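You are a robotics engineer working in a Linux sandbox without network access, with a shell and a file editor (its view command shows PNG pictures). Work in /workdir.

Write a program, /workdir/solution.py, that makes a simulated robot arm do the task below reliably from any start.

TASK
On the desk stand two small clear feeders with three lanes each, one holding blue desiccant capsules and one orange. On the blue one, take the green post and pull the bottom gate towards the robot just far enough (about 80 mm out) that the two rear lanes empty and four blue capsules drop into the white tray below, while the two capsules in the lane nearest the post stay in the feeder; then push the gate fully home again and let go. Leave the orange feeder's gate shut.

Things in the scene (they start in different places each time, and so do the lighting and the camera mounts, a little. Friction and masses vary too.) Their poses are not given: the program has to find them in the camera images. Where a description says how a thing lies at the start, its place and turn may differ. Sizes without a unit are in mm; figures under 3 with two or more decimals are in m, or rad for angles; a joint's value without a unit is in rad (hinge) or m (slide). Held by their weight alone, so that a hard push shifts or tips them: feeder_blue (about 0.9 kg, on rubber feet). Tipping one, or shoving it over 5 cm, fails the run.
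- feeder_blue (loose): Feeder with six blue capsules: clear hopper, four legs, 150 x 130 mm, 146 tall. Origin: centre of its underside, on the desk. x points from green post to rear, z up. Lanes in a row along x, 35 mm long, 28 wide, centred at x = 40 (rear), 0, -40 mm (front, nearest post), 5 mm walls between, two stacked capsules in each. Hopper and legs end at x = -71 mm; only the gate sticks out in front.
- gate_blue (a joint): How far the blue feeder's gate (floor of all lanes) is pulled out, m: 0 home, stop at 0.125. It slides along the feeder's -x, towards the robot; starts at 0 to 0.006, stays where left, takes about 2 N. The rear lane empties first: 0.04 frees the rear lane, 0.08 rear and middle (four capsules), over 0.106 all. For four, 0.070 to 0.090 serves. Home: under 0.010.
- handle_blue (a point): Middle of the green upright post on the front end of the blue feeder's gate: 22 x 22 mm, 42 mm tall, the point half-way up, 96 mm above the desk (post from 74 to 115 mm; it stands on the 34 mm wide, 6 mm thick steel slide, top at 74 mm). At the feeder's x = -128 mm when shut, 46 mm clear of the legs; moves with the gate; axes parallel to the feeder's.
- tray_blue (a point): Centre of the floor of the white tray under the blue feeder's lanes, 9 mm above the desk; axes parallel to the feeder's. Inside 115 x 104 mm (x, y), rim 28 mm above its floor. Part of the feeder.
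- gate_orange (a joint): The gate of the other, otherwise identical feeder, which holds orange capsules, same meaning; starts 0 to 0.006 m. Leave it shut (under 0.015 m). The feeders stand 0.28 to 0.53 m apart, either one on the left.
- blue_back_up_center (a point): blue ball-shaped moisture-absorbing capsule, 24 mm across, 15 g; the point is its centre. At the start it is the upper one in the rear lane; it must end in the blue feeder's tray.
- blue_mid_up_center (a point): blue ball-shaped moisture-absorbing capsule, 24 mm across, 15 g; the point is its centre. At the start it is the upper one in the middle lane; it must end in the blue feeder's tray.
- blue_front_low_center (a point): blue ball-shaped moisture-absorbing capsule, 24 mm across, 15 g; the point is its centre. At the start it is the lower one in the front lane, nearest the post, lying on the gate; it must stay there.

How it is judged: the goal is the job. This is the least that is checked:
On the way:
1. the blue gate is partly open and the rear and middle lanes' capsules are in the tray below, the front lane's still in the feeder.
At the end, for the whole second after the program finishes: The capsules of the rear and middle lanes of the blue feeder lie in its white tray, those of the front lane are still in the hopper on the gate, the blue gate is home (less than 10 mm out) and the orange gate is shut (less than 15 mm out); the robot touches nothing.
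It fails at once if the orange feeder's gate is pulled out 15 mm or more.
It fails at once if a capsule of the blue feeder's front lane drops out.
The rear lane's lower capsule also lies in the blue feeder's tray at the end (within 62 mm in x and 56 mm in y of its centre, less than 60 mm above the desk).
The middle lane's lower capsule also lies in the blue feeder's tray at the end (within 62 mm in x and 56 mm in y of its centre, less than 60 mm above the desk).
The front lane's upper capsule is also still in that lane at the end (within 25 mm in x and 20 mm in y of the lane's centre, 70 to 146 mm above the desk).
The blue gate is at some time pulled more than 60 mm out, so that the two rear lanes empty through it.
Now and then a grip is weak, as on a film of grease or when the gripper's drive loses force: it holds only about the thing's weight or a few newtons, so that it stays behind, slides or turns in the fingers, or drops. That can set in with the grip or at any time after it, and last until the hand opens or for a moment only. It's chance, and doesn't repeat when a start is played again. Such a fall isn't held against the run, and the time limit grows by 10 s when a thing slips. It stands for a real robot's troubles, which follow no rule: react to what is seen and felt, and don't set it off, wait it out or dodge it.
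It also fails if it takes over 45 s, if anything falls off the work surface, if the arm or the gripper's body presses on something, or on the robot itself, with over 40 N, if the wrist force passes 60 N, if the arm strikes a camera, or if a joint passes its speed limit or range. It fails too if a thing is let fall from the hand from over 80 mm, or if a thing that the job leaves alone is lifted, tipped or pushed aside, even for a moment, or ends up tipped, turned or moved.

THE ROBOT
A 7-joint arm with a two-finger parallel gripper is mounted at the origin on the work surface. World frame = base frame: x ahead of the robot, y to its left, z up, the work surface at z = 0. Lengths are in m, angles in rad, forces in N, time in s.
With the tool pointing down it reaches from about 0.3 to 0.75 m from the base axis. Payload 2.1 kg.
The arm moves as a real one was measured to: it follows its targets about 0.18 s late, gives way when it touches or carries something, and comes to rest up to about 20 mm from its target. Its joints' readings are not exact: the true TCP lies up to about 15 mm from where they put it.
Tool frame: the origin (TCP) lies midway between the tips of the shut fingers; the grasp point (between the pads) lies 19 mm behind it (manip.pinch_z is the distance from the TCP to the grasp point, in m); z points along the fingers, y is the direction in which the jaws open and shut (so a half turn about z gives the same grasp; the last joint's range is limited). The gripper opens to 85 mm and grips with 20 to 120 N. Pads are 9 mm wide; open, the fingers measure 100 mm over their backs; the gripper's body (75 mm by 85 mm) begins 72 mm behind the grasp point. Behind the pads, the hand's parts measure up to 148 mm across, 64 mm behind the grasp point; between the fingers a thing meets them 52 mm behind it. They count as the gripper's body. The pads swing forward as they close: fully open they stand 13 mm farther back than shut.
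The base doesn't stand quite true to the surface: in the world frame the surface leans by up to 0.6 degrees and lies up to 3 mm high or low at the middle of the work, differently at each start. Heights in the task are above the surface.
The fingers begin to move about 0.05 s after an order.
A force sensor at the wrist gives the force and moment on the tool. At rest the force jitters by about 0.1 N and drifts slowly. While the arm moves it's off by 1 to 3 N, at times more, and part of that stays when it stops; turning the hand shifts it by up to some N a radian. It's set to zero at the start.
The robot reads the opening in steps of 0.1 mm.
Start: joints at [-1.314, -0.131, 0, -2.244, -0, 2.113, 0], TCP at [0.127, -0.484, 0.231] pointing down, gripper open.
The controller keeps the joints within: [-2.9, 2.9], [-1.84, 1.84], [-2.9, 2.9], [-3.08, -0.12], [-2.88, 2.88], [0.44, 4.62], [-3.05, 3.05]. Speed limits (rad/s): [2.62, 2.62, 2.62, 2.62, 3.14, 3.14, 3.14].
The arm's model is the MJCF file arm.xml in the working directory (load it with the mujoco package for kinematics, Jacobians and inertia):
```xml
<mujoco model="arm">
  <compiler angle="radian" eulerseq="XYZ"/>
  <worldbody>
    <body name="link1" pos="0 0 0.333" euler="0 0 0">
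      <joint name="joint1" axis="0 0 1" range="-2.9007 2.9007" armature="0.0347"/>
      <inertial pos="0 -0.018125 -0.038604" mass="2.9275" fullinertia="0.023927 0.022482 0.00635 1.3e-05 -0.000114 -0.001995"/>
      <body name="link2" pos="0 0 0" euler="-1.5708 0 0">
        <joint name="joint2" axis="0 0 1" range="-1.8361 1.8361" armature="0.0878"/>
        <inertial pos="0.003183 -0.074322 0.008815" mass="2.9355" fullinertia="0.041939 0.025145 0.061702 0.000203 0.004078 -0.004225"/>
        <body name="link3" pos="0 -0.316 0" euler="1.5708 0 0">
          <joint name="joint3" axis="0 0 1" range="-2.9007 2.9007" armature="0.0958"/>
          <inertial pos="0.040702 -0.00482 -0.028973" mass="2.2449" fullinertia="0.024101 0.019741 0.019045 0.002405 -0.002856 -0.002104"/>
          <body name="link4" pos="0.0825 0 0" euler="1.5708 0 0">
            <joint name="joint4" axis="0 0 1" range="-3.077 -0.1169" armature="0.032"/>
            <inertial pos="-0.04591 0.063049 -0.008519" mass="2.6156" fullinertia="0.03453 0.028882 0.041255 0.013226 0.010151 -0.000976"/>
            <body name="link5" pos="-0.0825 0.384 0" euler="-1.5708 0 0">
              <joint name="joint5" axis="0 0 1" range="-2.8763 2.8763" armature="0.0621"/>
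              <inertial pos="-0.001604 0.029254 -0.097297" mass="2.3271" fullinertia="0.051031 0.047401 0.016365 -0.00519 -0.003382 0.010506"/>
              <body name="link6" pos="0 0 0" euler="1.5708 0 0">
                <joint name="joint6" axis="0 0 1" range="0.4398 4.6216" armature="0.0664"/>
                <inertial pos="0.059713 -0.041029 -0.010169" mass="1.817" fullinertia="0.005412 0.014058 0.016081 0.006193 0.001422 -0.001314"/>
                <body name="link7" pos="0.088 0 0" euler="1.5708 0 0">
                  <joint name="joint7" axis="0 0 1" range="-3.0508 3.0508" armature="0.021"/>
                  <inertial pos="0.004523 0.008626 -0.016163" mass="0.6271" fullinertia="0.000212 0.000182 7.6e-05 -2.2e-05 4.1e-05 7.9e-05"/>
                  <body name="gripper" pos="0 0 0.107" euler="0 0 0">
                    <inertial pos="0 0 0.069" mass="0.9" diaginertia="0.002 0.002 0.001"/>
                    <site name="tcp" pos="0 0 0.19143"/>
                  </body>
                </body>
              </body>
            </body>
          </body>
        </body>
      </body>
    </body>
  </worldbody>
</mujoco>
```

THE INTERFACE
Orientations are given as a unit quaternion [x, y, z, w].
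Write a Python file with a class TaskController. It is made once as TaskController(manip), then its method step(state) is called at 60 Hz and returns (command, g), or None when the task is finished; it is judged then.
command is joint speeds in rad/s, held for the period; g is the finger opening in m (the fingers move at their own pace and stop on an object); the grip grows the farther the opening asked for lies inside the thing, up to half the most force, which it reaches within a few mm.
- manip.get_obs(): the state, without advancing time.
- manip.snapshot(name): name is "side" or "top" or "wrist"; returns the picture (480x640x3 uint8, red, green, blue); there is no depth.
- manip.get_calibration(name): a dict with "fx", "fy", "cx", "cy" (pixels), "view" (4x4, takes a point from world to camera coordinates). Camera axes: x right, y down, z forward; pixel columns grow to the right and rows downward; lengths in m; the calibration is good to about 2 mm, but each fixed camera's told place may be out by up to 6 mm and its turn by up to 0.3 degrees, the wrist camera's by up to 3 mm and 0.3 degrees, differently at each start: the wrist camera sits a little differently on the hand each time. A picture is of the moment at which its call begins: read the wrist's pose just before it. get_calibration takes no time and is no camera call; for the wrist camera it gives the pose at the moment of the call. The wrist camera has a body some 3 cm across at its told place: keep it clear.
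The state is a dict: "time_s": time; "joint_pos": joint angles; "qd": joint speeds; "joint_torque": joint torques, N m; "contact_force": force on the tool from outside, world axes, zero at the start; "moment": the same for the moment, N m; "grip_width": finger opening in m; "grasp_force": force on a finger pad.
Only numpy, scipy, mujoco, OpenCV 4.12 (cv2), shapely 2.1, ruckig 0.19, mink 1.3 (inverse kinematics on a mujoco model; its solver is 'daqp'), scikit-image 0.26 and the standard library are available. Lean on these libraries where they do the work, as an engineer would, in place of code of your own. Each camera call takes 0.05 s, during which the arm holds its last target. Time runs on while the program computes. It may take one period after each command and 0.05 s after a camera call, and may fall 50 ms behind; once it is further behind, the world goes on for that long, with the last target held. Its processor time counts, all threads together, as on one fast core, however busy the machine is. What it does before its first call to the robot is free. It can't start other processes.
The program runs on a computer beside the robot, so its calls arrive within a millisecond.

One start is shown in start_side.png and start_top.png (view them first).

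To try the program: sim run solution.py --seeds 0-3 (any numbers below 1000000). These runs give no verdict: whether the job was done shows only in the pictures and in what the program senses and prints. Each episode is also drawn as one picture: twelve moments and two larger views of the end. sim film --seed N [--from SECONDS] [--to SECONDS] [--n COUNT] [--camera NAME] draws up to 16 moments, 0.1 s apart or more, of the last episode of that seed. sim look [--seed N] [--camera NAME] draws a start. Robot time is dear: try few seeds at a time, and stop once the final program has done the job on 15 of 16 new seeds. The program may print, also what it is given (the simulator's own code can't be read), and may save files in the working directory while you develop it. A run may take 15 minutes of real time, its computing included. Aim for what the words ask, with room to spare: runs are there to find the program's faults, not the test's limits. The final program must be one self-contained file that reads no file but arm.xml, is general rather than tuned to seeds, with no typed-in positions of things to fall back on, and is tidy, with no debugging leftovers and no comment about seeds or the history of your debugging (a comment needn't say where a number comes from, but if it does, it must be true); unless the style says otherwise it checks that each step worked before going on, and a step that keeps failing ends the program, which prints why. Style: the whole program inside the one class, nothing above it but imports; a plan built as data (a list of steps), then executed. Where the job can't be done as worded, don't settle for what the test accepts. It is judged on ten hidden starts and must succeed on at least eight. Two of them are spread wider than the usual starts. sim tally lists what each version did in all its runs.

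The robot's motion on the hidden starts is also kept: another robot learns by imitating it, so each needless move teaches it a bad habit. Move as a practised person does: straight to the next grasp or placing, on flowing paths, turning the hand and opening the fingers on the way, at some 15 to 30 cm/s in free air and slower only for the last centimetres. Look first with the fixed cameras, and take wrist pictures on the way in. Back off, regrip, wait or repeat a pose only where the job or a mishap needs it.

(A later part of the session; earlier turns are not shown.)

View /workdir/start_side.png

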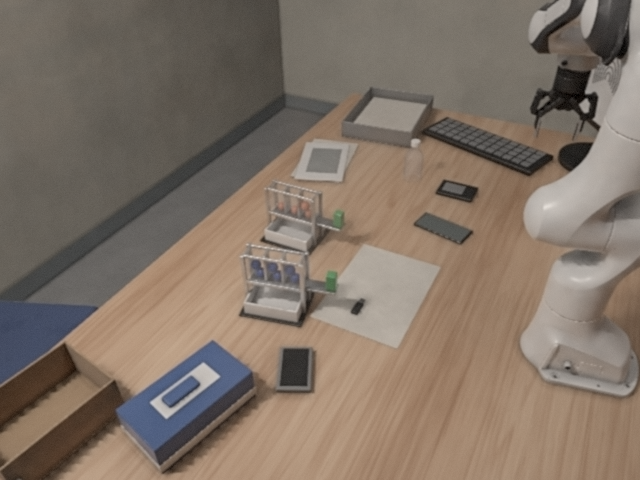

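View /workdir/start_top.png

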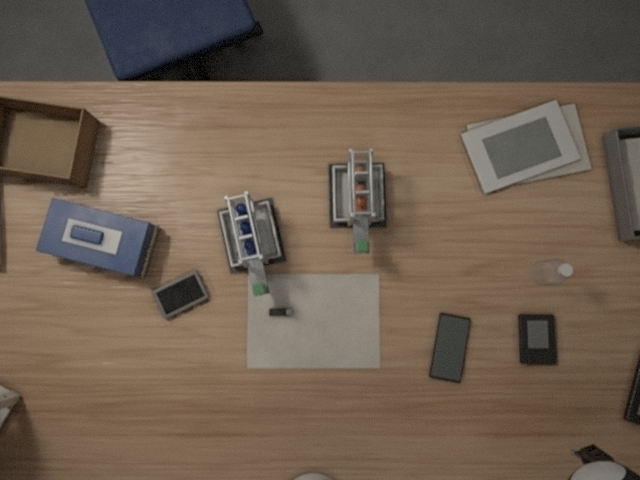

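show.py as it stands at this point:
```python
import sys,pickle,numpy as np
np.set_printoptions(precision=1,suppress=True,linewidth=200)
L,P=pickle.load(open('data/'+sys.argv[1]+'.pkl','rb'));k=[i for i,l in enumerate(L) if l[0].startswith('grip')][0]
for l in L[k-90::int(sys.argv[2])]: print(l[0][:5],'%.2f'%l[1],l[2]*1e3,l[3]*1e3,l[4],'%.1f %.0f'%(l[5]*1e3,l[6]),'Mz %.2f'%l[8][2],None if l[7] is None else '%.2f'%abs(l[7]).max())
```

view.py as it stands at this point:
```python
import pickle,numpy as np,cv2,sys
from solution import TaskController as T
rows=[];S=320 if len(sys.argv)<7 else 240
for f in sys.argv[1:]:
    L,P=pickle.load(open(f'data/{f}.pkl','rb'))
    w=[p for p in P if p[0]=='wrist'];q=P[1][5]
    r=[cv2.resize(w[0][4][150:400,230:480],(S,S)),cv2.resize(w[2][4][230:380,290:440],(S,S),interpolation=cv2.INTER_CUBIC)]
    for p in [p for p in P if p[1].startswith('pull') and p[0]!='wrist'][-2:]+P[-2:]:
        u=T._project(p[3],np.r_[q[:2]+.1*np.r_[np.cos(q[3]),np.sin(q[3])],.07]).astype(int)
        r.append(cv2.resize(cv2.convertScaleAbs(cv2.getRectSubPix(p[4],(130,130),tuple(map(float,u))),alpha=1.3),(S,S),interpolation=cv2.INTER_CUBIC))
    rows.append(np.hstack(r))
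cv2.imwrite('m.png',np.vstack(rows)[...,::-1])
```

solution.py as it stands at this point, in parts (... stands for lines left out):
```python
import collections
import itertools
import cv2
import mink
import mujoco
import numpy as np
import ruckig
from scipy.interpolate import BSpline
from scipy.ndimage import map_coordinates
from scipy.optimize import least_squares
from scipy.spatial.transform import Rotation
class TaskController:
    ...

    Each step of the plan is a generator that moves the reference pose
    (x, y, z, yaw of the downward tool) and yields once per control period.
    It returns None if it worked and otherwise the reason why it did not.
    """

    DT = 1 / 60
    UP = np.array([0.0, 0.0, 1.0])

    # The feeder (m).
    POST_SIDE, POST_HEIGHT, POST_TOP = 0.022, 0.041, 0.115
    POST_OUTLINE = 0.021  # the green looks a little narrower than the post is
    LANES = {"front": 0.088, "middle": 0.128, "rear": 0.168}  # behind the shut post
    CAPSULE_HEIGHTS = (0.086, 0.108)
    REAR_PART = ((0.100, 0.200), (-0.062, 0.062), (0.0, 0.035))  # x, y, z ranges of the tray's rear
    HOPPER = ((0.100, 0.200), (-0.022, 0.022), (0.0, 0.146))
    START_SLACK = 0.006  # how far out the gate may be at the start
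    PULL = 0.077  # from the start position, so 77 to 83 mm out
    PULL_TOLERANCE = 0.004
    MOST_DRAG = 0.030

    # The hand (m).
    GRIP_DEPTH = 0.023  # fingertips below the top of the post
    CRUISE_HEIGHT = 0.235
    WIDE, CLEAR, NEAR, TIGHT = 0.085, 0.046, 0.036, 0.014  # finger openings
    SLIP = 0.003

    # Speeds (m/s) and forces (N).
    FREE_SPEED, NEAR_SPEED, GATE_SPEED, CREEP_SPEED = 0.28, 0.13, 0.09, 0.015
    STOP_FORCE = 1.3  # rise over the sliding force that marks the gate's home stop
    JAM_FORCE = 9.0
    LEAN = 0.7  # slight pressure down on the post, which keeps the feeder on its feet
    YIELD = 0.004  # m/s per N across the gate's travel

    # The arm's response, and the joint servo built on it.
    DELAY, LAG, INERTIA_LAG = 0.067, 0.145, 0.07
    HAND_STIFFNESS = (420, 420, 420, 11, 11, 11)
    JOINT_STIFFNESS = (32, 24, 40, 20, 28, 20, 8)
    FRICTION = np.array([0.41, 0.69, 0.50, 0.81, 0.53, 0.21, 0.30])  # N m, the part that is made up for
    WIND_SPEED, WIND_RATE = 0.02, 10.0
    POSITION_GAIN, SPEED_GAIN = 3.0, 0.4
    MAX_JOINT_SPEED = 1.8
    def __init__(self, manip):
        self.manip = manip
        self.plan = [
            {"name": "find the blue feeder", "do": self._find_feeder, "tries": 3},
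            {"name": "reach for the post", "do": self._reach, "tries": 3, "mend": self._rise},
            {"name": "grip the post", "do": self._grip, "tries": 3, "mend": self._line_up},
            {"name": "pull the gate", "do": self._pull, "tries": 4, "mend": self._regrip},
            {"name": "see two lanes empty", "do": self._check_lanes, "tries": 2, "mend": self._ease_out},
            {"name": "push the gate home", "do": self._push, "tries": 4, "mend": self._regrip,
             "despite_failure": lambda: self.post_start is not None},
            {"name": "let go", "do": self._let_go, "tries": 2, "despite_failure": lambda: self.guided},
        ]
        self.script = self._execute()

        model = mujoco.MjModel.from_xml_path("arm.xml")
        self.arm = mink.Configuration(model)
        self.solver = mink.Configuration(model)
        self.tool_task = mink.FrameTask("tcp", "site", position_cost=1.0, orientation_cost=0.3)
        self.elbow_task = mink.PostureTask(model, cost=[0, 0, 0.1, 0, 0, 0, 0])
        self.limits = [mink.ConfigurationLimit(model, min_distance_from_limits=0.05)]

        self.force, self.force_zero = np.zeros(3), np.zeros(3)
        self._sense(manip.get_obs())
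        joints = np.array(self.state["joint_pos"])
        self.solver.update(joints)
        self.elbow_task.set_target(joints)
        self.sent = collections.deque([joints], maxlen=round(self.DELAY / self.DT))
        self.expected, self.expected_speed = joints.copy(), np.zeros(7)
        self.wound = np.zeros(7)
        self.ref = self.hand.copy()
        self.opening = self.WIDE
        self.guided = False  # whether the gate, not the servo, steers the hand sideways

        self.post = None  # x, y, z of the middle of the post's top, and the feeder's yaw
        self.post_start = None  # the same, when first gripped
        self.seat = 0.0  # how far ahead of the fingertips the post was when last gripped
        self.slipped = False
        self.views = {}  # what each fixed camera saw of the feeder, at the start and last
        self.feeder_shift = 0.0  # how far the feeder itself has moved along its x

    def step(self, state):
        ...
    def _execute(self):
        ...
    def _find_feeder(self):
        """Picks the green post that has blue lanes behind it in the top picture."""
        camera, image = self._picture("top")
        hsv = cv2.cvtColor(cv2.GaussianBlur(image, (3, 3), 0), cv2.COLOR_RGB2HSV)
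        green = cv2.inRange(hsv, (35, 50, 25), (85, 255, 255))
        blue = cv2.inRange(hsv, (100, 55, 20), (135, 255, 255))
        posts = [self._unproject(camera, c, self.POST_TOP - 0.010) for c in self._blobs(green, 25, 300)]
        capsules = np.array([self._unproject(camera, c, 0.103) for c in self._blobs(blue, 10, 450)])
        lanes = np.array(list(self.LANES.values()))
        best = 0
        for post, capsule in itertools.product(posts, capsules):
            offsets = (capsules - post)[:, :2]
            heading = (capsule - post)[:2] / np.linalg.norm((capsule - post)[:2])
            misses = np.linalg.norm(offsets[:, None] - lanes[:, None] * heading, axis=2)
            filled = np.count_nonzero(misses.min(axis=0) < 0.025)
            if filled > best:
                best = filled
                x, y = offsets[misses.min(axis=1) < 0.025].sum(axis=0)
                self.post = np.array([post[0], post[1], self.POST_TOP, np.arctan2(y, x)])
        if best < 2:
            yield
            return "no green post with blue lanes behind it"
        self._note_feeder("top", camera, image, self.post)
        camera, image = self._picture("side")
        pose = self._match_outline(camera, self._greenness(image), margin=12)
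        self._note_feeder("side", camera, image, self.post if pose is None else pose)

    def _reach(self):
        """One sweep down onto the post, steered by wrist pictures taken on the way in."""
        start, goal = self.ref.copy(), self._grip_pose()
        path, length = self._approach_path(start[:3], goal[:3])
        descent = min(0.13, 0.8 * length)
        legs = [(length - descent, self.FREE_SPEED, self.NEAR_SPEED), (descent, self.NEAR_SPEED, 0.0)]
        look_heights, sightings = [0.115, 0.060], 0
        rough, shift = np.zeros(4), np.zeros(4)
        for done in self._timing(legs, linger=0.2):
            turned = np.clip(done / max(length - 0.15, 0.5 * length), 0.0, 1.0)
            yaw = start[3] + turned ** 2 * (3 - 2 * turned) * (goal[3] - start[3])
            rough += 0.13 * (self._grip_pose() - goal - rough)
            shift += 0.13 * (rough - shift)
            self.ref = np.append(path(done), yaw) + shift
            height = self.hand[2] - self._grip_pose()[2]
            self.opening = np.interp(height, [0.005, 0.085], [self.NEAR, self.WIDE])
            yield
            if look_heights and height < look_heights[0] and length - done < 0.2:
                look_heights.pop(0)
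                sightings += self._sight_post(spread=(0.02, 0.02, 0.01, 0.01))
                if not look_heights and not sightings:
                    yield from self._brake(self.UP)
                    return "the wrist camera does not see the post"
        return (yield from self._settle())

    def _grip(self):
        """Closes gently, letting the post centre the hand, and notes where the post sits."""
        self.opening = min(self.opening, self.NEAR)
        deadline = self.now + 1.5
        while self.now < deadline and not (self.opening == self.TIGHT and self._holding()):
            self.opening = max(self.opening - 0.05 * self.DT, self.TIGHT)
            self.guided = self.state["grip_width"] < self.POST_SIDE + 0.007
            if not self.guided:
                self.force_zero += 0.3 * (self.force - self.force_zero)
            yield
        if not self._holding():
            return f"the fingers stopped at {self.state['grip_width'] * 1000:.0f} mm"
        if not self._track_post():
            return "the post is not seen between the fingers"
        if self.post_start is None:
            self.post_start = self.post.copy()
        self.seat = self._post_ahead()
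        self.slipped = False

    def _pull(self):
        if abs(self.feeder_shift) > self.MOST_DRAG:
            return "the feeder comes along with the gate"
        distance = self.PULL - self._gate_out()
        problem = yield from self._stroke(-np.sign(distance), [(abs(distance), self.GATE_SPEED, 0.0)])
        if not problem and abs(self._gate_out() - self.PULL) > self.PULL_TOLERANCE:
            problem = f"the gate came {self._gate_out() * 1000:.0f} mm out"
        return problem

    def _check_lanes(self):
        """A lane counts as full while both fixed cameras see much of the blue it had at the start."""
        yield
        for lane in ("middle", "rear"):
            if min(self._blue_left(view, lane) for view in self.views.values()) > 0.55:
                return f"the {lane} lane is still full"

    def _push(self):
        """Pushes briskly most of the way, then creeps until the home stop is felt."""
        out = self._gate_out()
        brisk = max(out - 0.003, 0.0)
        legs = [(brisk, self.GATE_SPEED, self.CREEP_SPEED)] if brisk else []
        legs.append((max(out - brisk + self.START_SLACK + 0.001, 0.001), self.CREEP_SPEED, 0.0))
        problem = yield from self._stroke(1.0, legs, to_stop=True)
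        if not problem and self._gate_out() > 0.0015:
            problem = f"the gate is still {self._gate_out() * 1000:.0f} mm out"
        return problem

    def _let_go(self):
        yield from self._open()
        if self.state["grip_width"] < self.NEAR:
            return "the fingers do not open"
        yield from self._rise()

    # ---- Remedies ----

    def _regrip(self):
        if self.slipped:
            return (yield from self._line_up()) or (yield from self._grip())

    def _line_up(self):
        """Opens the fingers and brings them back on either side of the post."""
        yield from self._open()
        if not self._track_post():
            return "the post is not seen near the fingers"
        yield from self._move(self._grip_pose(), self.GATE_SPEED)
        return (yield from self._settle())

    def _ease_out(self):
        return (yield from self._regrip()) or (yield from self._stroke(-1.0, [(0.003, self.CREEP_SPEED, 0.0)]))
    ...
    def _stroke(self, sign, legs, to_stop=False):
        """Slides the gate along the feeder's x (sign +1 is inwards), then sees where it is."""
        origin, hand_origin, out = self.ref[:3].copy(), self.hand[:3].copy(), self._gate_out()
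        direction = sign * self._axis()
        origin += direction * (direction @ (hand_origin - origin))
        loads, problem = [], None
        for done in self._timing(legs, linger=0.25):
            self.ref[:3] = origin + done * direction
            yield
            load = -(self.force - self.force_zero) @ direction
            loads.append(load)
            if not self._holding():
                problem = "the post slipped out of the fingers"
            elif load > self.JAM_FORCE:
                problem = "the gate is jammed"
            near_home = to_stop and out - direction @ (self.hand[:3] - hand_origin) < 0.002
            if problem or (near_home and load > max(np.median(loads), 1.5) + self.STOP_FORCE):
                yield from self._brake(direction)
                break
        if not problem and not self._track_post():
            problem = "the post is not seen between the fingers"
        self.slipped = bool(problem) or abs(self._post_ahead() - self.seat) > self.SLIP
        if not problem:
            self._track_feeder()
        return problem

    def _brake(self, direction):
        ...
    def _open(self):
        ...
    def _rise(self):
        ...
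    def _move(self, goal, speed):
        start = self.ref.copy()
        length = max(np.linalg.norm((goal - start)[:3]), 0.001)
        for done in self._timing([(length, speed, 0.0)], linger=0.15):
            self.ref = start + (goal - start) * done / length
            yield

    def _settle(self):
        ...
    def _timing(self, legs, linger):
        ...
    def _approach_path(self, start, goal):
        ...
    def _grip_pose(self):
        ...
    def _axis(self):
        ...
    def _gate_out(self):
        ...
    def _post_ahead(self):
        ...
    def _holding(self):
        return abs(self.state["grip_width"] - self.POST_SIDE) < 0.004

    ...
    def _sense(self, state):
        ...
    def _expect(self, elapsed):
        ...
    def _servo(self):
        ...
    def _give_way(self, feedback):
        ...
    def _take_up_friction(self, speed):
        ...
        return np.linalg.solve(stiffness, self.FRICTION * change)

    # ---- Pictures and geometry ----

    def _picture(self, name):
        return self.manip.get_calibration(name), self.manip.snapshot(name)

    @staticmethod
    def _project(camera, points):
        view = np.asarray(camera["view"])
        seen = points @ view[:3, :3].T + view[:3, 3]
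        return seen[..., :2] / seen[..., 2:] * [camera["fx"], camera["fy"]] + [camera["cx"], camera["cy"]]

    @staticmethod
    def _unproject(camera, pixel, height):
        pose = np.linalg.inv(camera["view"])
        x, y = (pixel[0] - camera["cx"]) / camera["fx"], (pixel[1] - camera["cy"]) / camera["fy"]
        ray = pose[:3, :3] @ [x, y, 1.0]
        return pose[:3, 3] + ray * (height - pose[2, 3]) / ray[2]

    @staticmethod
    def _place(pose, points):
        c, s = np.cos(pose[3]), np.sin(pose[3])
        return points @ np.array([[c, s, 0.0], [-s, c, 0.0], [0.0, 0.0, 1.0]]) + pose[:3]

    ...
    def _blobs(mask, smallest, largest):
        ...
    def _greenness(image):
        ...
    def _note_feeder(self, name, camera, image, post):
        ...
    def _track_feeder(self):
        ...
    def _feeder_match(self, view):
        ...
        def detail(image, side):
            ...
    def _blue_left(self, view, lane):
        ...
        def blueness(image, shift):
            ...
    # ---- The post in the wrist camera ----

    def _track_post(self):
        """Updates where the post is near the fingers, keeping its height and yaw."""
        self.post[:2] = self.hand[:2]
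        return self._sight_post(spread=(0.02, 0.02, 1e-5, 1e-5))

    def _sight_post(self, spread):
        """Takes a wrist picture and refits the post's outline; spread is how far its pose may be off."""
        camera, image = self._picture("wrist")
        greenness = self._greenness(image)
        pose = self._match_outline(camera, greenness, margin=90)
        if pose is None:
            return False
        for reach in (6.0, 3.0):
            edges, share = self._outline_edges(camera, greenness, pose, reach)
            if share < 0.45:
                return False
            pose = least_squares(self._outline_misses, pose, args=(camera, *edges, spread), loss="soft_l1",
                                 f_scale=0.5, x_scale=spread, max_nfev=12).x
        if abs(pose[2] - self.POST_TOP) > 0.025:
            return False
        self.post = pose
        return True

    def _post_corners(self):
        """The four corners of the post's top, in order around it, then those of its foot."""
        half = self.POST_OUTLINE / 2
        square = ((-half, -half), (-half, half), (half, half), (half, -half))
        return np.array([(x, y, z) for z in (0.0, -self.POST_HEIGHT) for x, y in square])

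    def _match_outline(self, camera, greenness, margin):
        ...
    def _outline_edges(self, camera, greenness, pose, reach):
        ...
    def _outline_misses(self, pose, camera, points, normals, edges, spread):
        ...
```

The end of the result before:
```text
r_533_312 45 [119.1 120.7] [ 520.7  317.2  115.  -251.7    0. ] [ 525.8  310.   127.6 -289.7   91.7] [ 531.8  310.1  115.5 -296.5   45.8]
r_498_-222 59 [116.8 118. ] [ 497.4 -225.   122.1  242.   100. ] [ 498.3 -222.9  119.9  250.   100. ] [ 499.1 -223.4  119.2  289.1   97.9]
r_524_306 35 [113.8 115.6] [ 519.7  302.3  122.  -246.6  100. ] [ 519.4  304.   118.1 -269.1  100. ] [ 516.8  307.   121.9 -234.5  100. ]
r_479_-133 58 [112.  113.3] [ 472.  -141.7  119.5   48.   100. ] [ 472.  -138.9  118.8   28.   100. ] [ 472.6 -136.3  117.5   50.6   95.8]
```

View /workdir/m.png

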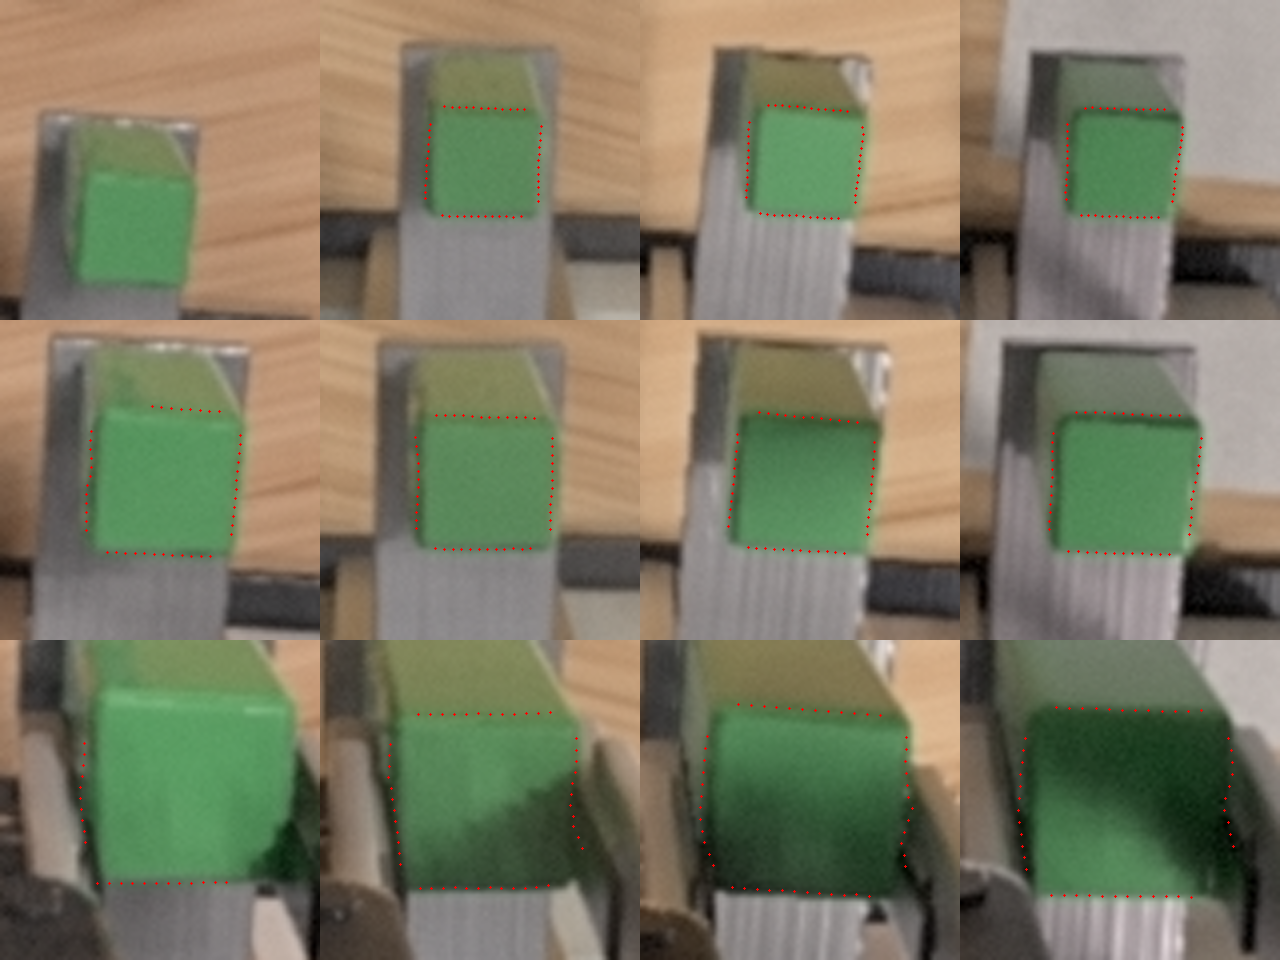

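```bash
cd /workdir; python - <<'E'
s=open('solution.py').read()
def R(a,b):
    global s
    assert a in s,a
    s=s.replace(a,b)
R("POST_OUTLINE = 0.021 ","POST_OUTLINE = 0.0215 ")
R("self._sight_post(spread=(0.02, 0.02, 0.01, 0.01))","self._sight_post(trust=0.6)")
R("self._sight_post(spread=(0.02, 0.02, 1e-5, 1e-5))","self._sight_post(trust=0.0)")
a=s.index("    def _sight_post");b=s.index("    def _post_corners")
s=s[:a]+'''    def _sight_post(self, trust):
        """Fits the post's top to a wrist picture; trust is the weight given to the height and yaw seen."""
        camera, image = self._picture("wrist")
        greenness = self._greenness(image)
        pose = self._match_outline(camera, greenness, margin=90)
        if pose is None:
            return False
        spread = np.array([0.02, 0.02, 0.02, 0.05] if trust else [0.02, 0.02, 1e-5, 1e-5])
        for reach in (6.0, 3.0):
            edges, share = self._outline_edges(camera, greenness, pose, reach)
            if share < 0.4:
                return False
            pose = least_squares(self._outline_misses, pose, args=(camera, *edges, spread), loss="soft_l1",
                                 f_scale=0.5, x_scale=spread, max_nfev=12).x
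        height, yaw = self.post[2:] + trust * np.clip(pose[2:] - self.post[2:], [-0.012, -0.12], [0.012, 0.12])
        self.post = np.append(self._unproject(camera, self._project(camera, pose[:3]), height), yaw)
        return True

'''+s[b:]
a=s.index("    def _pull");b=s.index("    def _check_lanes")
s=s[:a]+'''    def _pull(self):
        """Creeps while the rear lane lets go: dropped in a rush, a capsule can glance over the tray's rim."""
        if abs(self.feeder_shift) > self.MOST_DRAG:
            return "the feeder comes along with the gate"
        out, legs = self._gate_out(), []
        for end, top_speed, end_speed in ((self.REAR_DROP[0], self.GATE_SPEED / 2, self.DROP_SPEED),
                                          (self.REAR_DROP[1], self.DROP_SPEED, self.DROP_SPEED),
                                          (self.PULL, self.GATE_SPEED, 0.0)):
            if end - out > 0.002:
                legs.append((end - out, top_speed, end_speed))
                out = end
        problem = yield from self._stroke(-1.0, legs)
        if not problem and self._gate_out() < self.PULL - self.PULL_TOLERANCE:
            problem = f"the gate came only {self._gate_out() * 1000:.0f} mm out"
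        return problem

'''+s[b:]
R("    PULL_TOLERANCE = 0.004\n","    PULL_TOLERANCE = 0.004\n    REAR_DROP = (0.017, 0.033)  # the part of the pull in which the rear lane empties\n")
R("""    FREE_SPEED, NEAR_SPEED, GATE_SPEED, CREEP_SPEED = 0.28, 0.13, 0.09, 0.015
""","""    FREE_SPEED, NEAR_SPEED = 0.28, 0.13
    GATE_SPEED, CREEP_SPEED, DROP_SPEED = 0.09, 0.015, 0.011
""")
R("brisk = max(out - 0.003, 0.0)","brisk = out - 0.003 if out > 0.005 else 0.0")
R("0.036, 0.014 ","0.036, 0.012 ");R("GRIP_DEPTH = 0.023","GRIP_DEPTH = 0.024")
R("""return abs(self.state["grip_width"] - self.POST_SIDE) < 0.004""","""return self.TIGHT + 0.004 < self.state["grip_width"] < self.POST_SIDE + 0.004""")
R("""                problem = "the post slipped out of the fingers"
""","""                problem = "the post slipped out of the fingers"
                self.post[:2] = (self.hand[:3] - self.OFF_PADS * direction)[:2]
""")
R("""                problem = "the gate is jammed"
""","""                problem = "the gate is jammed"
                self.post[:2] = self.hand[:2]
""")
R("    SLIP = 0.003\n","    SLIP = 0.003  # a post that has slid this far in the fingers is gripped anew before another try\n    OFF_PADS = 0.017  # how far it has slid when the fingers close beside it\n")
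R("""        if not self._track_post():
            return "the post is not seen near the fingers"
        yield from self._move(self._grip_pose(), self.GATE_SPEED)
        return""","""        yield from self._move(self._grip_pose(), self.GATE_SPEED)
        if not self._track_post():
            return "the post is not seen near the fingers"
        yield from self._move(self._grip_pose(), self.GATE_SPEED)
        return""")
R("""        length = max(np.linalg.norm((goal - start)[:3]), 0.001)
""","""        length = np.linalg.norm((goal - start)[:3])
        if length < 0.002:
            return
""")
R("""    # ---- Remedies ----
""",'''    def _check_desk(self):
        """Looks in the last top picture for a new blue spot away from the feeder."""
        view = self.views["top"]
        old = cv2.dilate(self._hue_mask(view["first"], self.BLUE, 30), np.ones((7, 7), np.uint8))
        centre = self._place(view["pose"], np.array([self.LANES["middle"] + self.feeder_shift, 0.0, 0.0]))
        yield
        for spot in self._blobs(self._hue_mask(view["last"], self.BLUE, 55) & ~old, 25, 200):
            if np.linalg.norm((self._unproject(view["camera"], spot, 0.012) - centre)[:2]) > 0.09:
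                return "a capsule has bounced out of the tray"

    # ---- Remedies ----
''')
R('''lambda: self.guided},
''','''lambda: self.guided},
            {"name": "see the desk free of capsules", "do": self._check_desk, "tries": 1},
''')
R("""        hsv = cv2.cvtColor(cv2.GaussianBlur(image, (3, 3), 0), cv2.COLOR_RGB2HSV)
        green = cv2.inRange(hsv, (35, 50, 25), (85, 255, 255))
        blue = cv2.inRange(hsv, (100, 55, 20), (135, 255, 255))
""","""        green, blue = self._hue_mask(image, self.GREEN, 50), self._hue_mask(image, self.BLUE, 55)
""")
R("""    @staticmethod
    def _blobs""","""    @staticmethod
    def _hue_mask(image, hues, saturation):
        hsv = cv2.cvtColor(cv2.GaussianBlur(image, (3, 3), 0), cv2.COLOR_RGB2HSV)
        return cv2.inRange(hsv, (hues[0], saturation, 20), (hues[1], 255, 255))

    @staticmethod
    def _blobs""")
R("    UP = np.array([0.0, 0.0, 1.0])\n","    UP = np.array([0.0, 0.0, 1.0])\n    GREEN, BLUE = (35, 85), (100, 135)  # OpenCV hues\n")
open('solution.py','w').write(s)
s=open('wrap.txt').read().replace("spread","trust")
open('wrap.txt','w').write(s)
E
cat > h.py <<'E'
import pickle,numpy as np,glob,cv2
from solution import TaskController as T
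np.set_printoptions(precision=1,suppress=True)
class M:
    def get_obs(s): return dict(time_s=0,joint_pos=np.array([-1.314,-.131,0,-2.247,0,2.113,0]),contact_force=np.zeros(3),grip_width=.085)
def run(g):
    try:
        while 1: next(g)
    except StopIteration as e: return e.value
for f in('r_533_312','r_498_-222','r_524_306','r_479_-133'):
    L,P=pickle.load(open(f'data/{f}.pkl','rb'));c=T(M());it=iter(P);c._picture=lambda n:next(it)[3:5]
    print(f,run(c._find_feeder()),(c.views['side']['pose']-c.views['top']['pose'])*1e3,[(c._sight_post(t),c.post*1e3) for t in(.6,.6,0)])
    c.views['top']['last']=P[-3 if P[-3][0]=='top' else -4][4];print(run(c._check_desk()))
E
python h.py; cat solution.py wrap.txt > dev.py; sim run dev.py --seeds 2,4,5,6
```

```text
r_533_312 None [-9.5  3.2  0.   0. ] [(True, array([ 529.4,  307.8,  122. , -288.2])), (True, array([ 527.4,  310. ,  123. , -298.7])), (True, array([ 527.1,  313.1,  123. , -298.7]))]
None
r_498_-222 None [ 0. -0.  0.  0.] [(True, array([ 499.5, -224.4,  115.7,  240. ])), (True, array([ 499.8, -222.2,  115.2,  241.7])), (True, array([ 500.8, -222.6,  115.2,  241.7]))]
None
r_524_306 None [3.8 8.4 0.  0. ] [(True, array([ 521.9,  302.5,  115.7, -238.9])), (True, array([ 520.9,  304. ,  114.3, -262.9])), (True, array([ 520.4,  307.4,  114.3, -262.9]))]
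a capsule has bounced out of the tray
r_479_-133 None [-5.8 11.9  0.   0. ] [(True, array([ 473.8, -141.1,  114.1,   46.1])), (True, array([ 473.6, -138.3,  114.2,   29.3])), (True, array([ 474.1, -135.7,  114.2,   29.3]))]
None
seed 2: ran (14.48 s)
  peaks (forces smoothed over 0.04 s; joint_speed as a share of its limit): {'wrist_N': 4.71, 'joint_speed': 0.3}
  printed:
    0.00 find the blue feeder | None | out None ahead 215.2 w 85.4 Fmin [0. 0. 0.] Fmax [0. 0. 0.]
       sight True [ 521.9  302.5  115.8 -239.5]
       sight True [ 521.   304.   113.3 -260.7]
    5.45 reach for the post | None | out None ahead -1.3 w 36.0 Fmin [-1.2 -1.2 -1.4] Fmax [0.7 2.2 0.8]
    5.93 grip the post | None | out 0.0 ahead -1.9 w 20.2 Fmin [-0.5 -3.4 -0.1] Fmax [0.3 0.9 3.5]
       feeder [('top', '0.74 -0.5', [0.91, 0.18, 0.18]), ('side', '0.86 -1.3', [1.45, 0.48, -0.32])]
    9.22 pull the gate | None | out 78.1 ahead -2.1 w 20.0 Fmin [-0.6 -3.2 -1.1] Fmax [3.2 1.1 3.5]
    9.38 see two lanes empty | None | out 78.1 ahead -2.1 w 20.0 Fmin [0. 0. 0.] Fmax [1.  1.  0.6]
       feeder [('top', '0.67 0.8', [0.15, 0.21, 0.22]), ('side', '0.72 1.1', [1.02, 0.39, 0.11])]
    11.45 push the gate home | None | out -1.7 ahead -1.8 w 20.0 Fmin [-3.1 -0.9 -0.3] Fmax [1.1 1.2 2. ]
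    13.07 let go | None | out -1.7 ahead 13.0 w 46.0 Fmin [-3.2 -0.6 -0.9] Fmax [0.9 0.3 1.2]
    13.08 see the desk free of capsules | None | out -1.7 ahead 13.0 w 46.0 Fmin [ 0.   0.  -0.5] Fmax [0.5 0.1 0. ]
    Done: two lanes emptied and the gate is home.
    file r_523_305
seed 4: ran (13.88 s)
  peaks (forces smoothed over 0.04 s; joint_speed as a share of its limit): {'wrist_N': 4.12, 'joint_speed': 0.28}
  printed:
    0.00 find the blue feeder | None | out None ahead 255.4 w 85.4 Fmin [0. 0. 0.] Fmax [0. 0. 0.]
       sight True [ 558.9  122.6  112.6 -256.6]
       sight True [ 558.   125.   112.  -263.2]
    4.93 reach for the post | None | out None ahead -1.3 w 36.0 Fmin [-0.4 -0.9 -1.4] Fmax [3.9 1.  0.8]
    5.42 grip the post | None | out 0.0 ahead -1.6 w 20.3 Fmin [-1.  -1.5 -0.1] Fmax [2.1 0.2 3.3]
       feeder [('top', '0.89 -0.5', [0.92, 0.21, 0.22]), ('side', '0.69 0.9', [1.12, 0.59, -0.2])]
    8.70 pull the gate | None | out 79.7 ahead -1.7 w 20.3 Fmin [-0.9 -1.5 -0.7] Fmax [2.9 0.9 3.5]
    8.87 see two lanes empty | None | out 79.7 ahead -1.7 w 20.3 Fmin [0. 0. 0.] Fmax [1.3 0.7 0.5]
       feeder [('top', '0.79 0.5', [0.09, 0.2, 0.22]), ('side', '0.69 1.8', [1.13, 0.72, 0.25])]
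    10.85 push the gate home | None | out -1.0 ahead -1.5 w 20.3 Fmin [-4.  -0.5  0. ] Fmax [1.5 0.9 1.9]
    12.47 let go | None | out -1.0 ahead 12.9 w 46.0 Fmin [-4.1 -0.9 -0.9] Fmax [0.6 0.  1. ]
    12.48 see the desk free of capsules | None | out -1.0 ahead 13.1 w 46.0 Fmin [ 0.  -0.4  0. ] Fmax [0.1 0.  0.1]
    Done: two lanes emptied and the gate is home.
    file r_559_126
seed 5: ran (12.87 s)
  peaks (forces smoothed over 0.04 s; joint_speed as a share of its limit): {'wrist_N': 4.11, 'joint_speed': 0.23}
  printed:
    0.00 find the blue feeder | None | out None ahead 290.0 w 85.4 Fmin [0. 0. 0.] Fmax [0. 0. 0.]
       sight True [ 459.4 -236.5  114.8 -155.5]
       sight True [ 460.1 -234.1  113.7 -155.6]
    3.78 reach for the post | None | out None ahead 0.0 w 36.0 Fmin [-1.6 -2.9 -0.7] Fmax [0.1 0.2 1.2]
    4.27 grip the post | None | out 0.0 ahead -0.9 w 19.9 Fmin [-1.3 -1.8 -0.1] Fmax [0.1 1.9 3.2]
       feeder [('top', '0.89 0.0', [0.99, 0.16, 0.14]), ('side', '0.85 1.5', [1.02, 0.13, 0.08])]
    7.55 pull the gate | None | out 80.5 ahead -1.1 w 19.8 Fmin [-1.2 -1.2 -1.4] Fmax [2.7 0.7 3. ]
    7.72 see two lanes empty | None | out 80.5 ahead -1.1 w 19.8 Fmin [ 0. -1.  0.] Fmax [1.3 0.  0.3]
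       feeder [('top', '0.92 -0.4', [0.9, 0.19, 0.2]), ('side', '0.88 -1.5', [0.99, 0.14, 0.21])]
    9.83 push the gate home | None | out -4.3 ahead -0.7 w 19.8 Fmin [-3.5 -1.   0. ] Fmax [1.7 0.8 2.4]
    11.45 let go | None | out -4.3 ahead 13.3 w 46.0 Fmin [-3.4  0.  -0.9] Fmax [0.6 0.7 1.4]
    11.47 see the desk free of capsules | None | out -4.3 ahead 13.4 w 46.0 Fmin [ 0.   0.  -0.2] Fmax [0.1 0.4 0. ]
    Done: two lanes emptied and the gate is home.
    file r_464_-231
seed 6: ran (13.93 s)
  peaks (forces smoothed over 0.04 s; joint_speed as a share of its limit): {'wrist_N': 3.69, 'joint_speed': 0.29}
  printed:
    0.00 find the blue feeder | None | out None ahead 338.3 w 85.4 Fmin [0. 0. 0.] Fmax [0. 0. 0.]
       sight True [518.5 171.6 117.2 -70.8]
       sight True [516.4 173.4 119.  -85.8]
    5.00 reach for the post | None | out None ahead -1.2 w 36.0 Fmin [-4.3 -1.5 -0.9] Fmax [0.6 0.5 1. ]
    5.48 grip the post | None | out 0.0 ahead -1.4 w 19.9 Fmin [-2.8 -1.6 -0.1] Fmax [0.  0.  2.9]
       feeder [('top', '0.84 0.0', [0.7, 0.16, 0.6]), ('side', '0.80 -1.6', [0.61, 0.35, 0.09])]
    8.77 pull the gate | None | out 80.2 ahead -1.3 w 19.9 Fmin [-0.9 -1.  -0.8] Fmax [2.6 1.3 3. ]
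    8.93 see two lanes empty | None | out 80.2 ahead -1.3 w 19.9 Fmin [0. 0. 0.] Fmax [1.1 1.2 0.5]
       feeder [('top', '0.77 -0.4', [0.1, 0.27, 0.25]), ('side', '0.83 -1.6', [0.41, 0.4, 0.38])]
    10.90 push the gate home | None | out -3.8 ahead -1.4 w 19.9 Fmin [-3.6 -0.8  0. ] Fmax [1.6 1.3 2.4]
    12.52 let go | None | out -3.8 ahead 13.1 w 46.0 Fmin [-3.6 -0.5 -0.5] Fmax [0.8 0.3 1.1]
    12.53 see the desk free of capsules | None | out -3.8 ahead 13.1 w 46.0 Fmin [ 0.  -0.1  0. ] Fmax [0.2 0.  0.4]
    Done: two lanes emptied and the gate is home.
    file r_518_175
seed 2 drawn, picture: /workdir/pics/film_18_2.png
seed 4 drawn, picture: /workdir/pics/film_18_4.png
seed 5 drawn, picture: /workdir/pics/film_18_5.png
seed 6 drawn, picture: /workdir/pics/film_18_6.png
4 run
```

```bash
cd /workdir; python view.py r_523_305 r_559_126 r_464_-231 r_518_175; python show.py r_464_-231 5 | sed -n '16,62p'
```

View /workdir/m.png

```text
reach 3.53 [-0.2 -1.9  3.9] [ 0.2  1.8 -3.8] [-1.2 -2.3 -0.5] 37.9 0 Mz 0.09 0.02
reach 3.62 [-0.3 -1.8  0.9] [ 0.3  1.7 -0.8] [-1.2 -2.3 -0.4] 36.0 0 Mz 0.09 0.01
reach 3.70 [-0.3 -1.7 -0.5] [0.3 1.6 0.5] [-1.  -2.2 -0.4] 36.0 0 Mz 0.08 0.01
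grip  3.78 [-0.  -1.4 -0.6] [0.  1.3 0.6] [-0.7 -1.8 -0.1] 36.0 0 Mz 0.09 0.01
grip  3.87 [ 0.3 -1.  -0.5] [-0.3  0.9  0.5] [-0.1 -0.3  0. ] 34.6 0 Mz 0.09 0.01
grip  3.95 [ 0.5 -0.6 -0.5] [-0.6  0.6  0.5] [-0.1 -0.   0. ] 30.5 0 Mz 0.10 0.01
grip  4.03 [ 0.6 -0.4 -0.5] [-0.7  0.3  0.5] [0.1 0.  0.2] 26.3 0 Mz 0.11 0.01
grip  4.12 [ 0.8  0.2 -0.5] [-0.8 -0.2  0.5] [-0.9  1.9  2.1] 22.3 1 Mz 0.11 0.03
grip  4.20 [ 1.3  0.5 -0.2] [-1.3 -0.5  0.2] [-1.2  0.1  3. ] 19.9 59 Mz 0.13 0.03
pull  4.33 [ 0.9 -2.2 -0.2] [ 0.  -0.5  0.2] [-1.2  0.2  3. ] 19.9 59 Mz 0.11 0.04
pull  4.42 [ 0.9 -2.2 -0.2] [-0.5 -0.5  0.2] [-1.1  0.2  3. ] 19.9 59 Mz 0.13 0.18
pull  4.50 [ 0.9 -2.2 -0.1] [-2.6 -0.5  0.1] [-0.8  0.3  2. ] 19.9 59 Mz 0.11 0.20
pull  4.58 [ 0.9 -2.2 -0.1] [-6.  -0.5  0.1] [-0.1  0.1  0.1] 19.8 59 Mz 0.12 0.18
pull  4.67 [ 0.8 -2.2 -0.1] [-9.7 -0.5  0.1] [ 1.7 -0.2 -1.2] 19.8 59 Mz 0.08 0.20
pull  4.75 [ 0.1 -2.1 -0.1] [-12.5  -0.6   0.1] [ 2.2 -0.8 -1.2] 19.8 59 Mz 0.10 0.18
pull  4.83 [-2.2 -2.2 -0.1] [-12.6  -0.6   0.2] [ 2.3 -0.8 -1.1] 19.8 59 Mz 0.15 0.11
pull  4.92 [-6.  -2.2 -0.2] [-10.   -0.5   0.2] [ 1.9 -0.5 -1. ] 19.8 59 Mz 0.23 0.06
pull  5.00 [-10.1  -2.3  -0.2] [-6.8 -0.4  0.2] [ 1.7 -0.6 -0.7] 19.8 59 Mz 0.22 0.04
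pull  5.08 [-13.7  -2.3  -0.2] [-4.2 -0.4  0.2] [ 1.8 -0.3 -0.6] 19.8 59 Mz 0.21 0.02
pull  5.17 [-16.1  -2.4  -0.2] [-2.6 -0.4  0.2] [ 2.  -0.6 -0.2] 19.8 59 Mz 0.20 0.02
pull  5.25 [-17.7  -2.4  -0.2] [-2.  -0.3  0.3] [ 1.9 -0.8  0.1] 19.8 59 Mz 0.19 0.02
pull  5.33 [-18.6  -2.4  -0.3] [-2.  -0.3  0.3] [ 2.1 -0.8 -0.1] 19.8 59 Mz 0.16 0.03
pull  5.42 [-19.2  -2.5  -0.3] [-2.3 -0.3  0.3] [ 2.2 -0.6 -0. ] 19.8 59 Mz 0.15 0.03
pull  5.50 [-19.8  -2.5  -0.3] [-2.6 -0.2  0.3] [ 2.3 -0.7  0.1] 19.8 59 Mz 0.13 0.04
pull  5.58 [-20.5  -2.5  -0.3] [-2.9 -0.2  0.3] [ 2.4 -0.6  0.3] 19.8 59 Mz 0.14 0.04
pull  5.67 [-21.3  -2.5  -0.3] [-3.  -0.2  0.3] [ 2.1 -0.6  0.4] 19.8 59 Mz 0.14 0.04
pull  5.75 [-22.3  -2.6  -0.3] [-2.9 -0.2  0.4] [ 2.3 -0.2  0.8] 19.8 59 Mz 0.10 0.04
pull  5.83 [-23.4  -2.6  -0.3] [-2.7 -0.1  0.4] [ 1.9 -0.4  1.1] 19.8 59 Mz 0.13 0.03
pull  5.92 [-24.6  -2.6  -0.4] [-2.4 -0.1  0.4] [ 1.9 -0.1  1.1] 19.8 59 Mz 0.12 0.03
pull  6.00 [-25.7  -2.6  -0.3] [-2.2 -0.1  0.4] [1.9 0.1 1. ] 19.8 59 Mz 0.11 0.03
pull  6.08 [-26.8  -2.7  -0.3] [-2.  -0.1  0.4] [2.1 0.  0.7] 19.8 59 Mz 0.09 0.03
pull  6.17 [-27.8  -2.7  -0.4] [-1.9 -0.   0.4] [ 1.8 -0.1  0.7] 19.8 59 Mz 0.12 0.03
pull  6.25 [-28.7  -2.7  -0.4] [-2.  -0.   0.4] [ 1.8 -0.2  0.6] 19.8 59 Mz 0.10 0.03
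pull  6.33 [-29.5  -2.7  -0.4] [-2.1 -0.   0.4] [ 1.7 -0.2  0.5] 19.8 59 Mz 0.11 0.04
pull  6.42 [-30.3  -2.7  -0.4] [-2.2 -0.   0.4] [1.9 0.1 0.7] 19.8 59 Mz 0.10 0.04
pull  6.50 [-31.2  -2.7  -0.4] [-2.8  0.   0.4] [2.1 0.1 0.8] 19.8 59 Mz 0.09 0.08
pull  6.58 [-32.1  -2.7  -0.4] [-5.   0.   0.4] [ 2.1 -0.   0.8] 19.8 59 Mz 0.11 0.16
pull  6.67 [-33.3  -2.7  -0.4] [-9.3  0.   0.4] [ 2.5 -0.1  1. ] 19.8 59 Mz 0.10 0.25
pull  6.75 [-35.4  -2.8  -0.5] [-14.2   0.1   0.5] [ 2.5 -0.3  1.5] 19.8 59 Mz 0.09 0.30
pull  6.83 [-39.1  -2.9  -0.5] [-18.    0.2   0.5] [2.5 0.  1.3] 19.8 59 Mz 0.10 0.30
pull  6.92 [-44.7  -3.   -0.6] [-19.4   0.3   0.6] [2.6 0.5 1.1] 19.8 59 Mz 0.08 0.27
pull  7.00 [-51.9  -3.1  -0.6] [-17.8   0.4   0.6] [2.5 0.5 1. ] 19.8 59 Mz 0.11 0.20
pull  7.08 [-59.6  -3.2  -0.6] [-13.9   0.5   0.7] [ 2.2 -0.1  1. ] 19.8 59 Mz 0.11 0.11
pull  7.17 [-67.   -3.3  -0.6] [-8.5  0.6  0.6] [ 1.4 -0.5  1. ] 19.8 59 Mz 0.14 0.03
pull  7.25 [-73.2  -3.4  -0.6] [-2.9  0.7  0.6] [ 1.4 -1.   0.6] 19.8 59 Mz 0.14 0.03
pull  7.33 [-77.3  -3.4  -0.6] [1.2 0.6 0.6] [ 1.2 -1.1  0.2] 19.8 59 Mz 0.13 0.04
pull  7.42 [-79.2  -3.2  -0.6] [3.1 0.5 0.6] [ 1.4 -1.2 -0. ] 19.8 59 Mz 0.11 0.04
```

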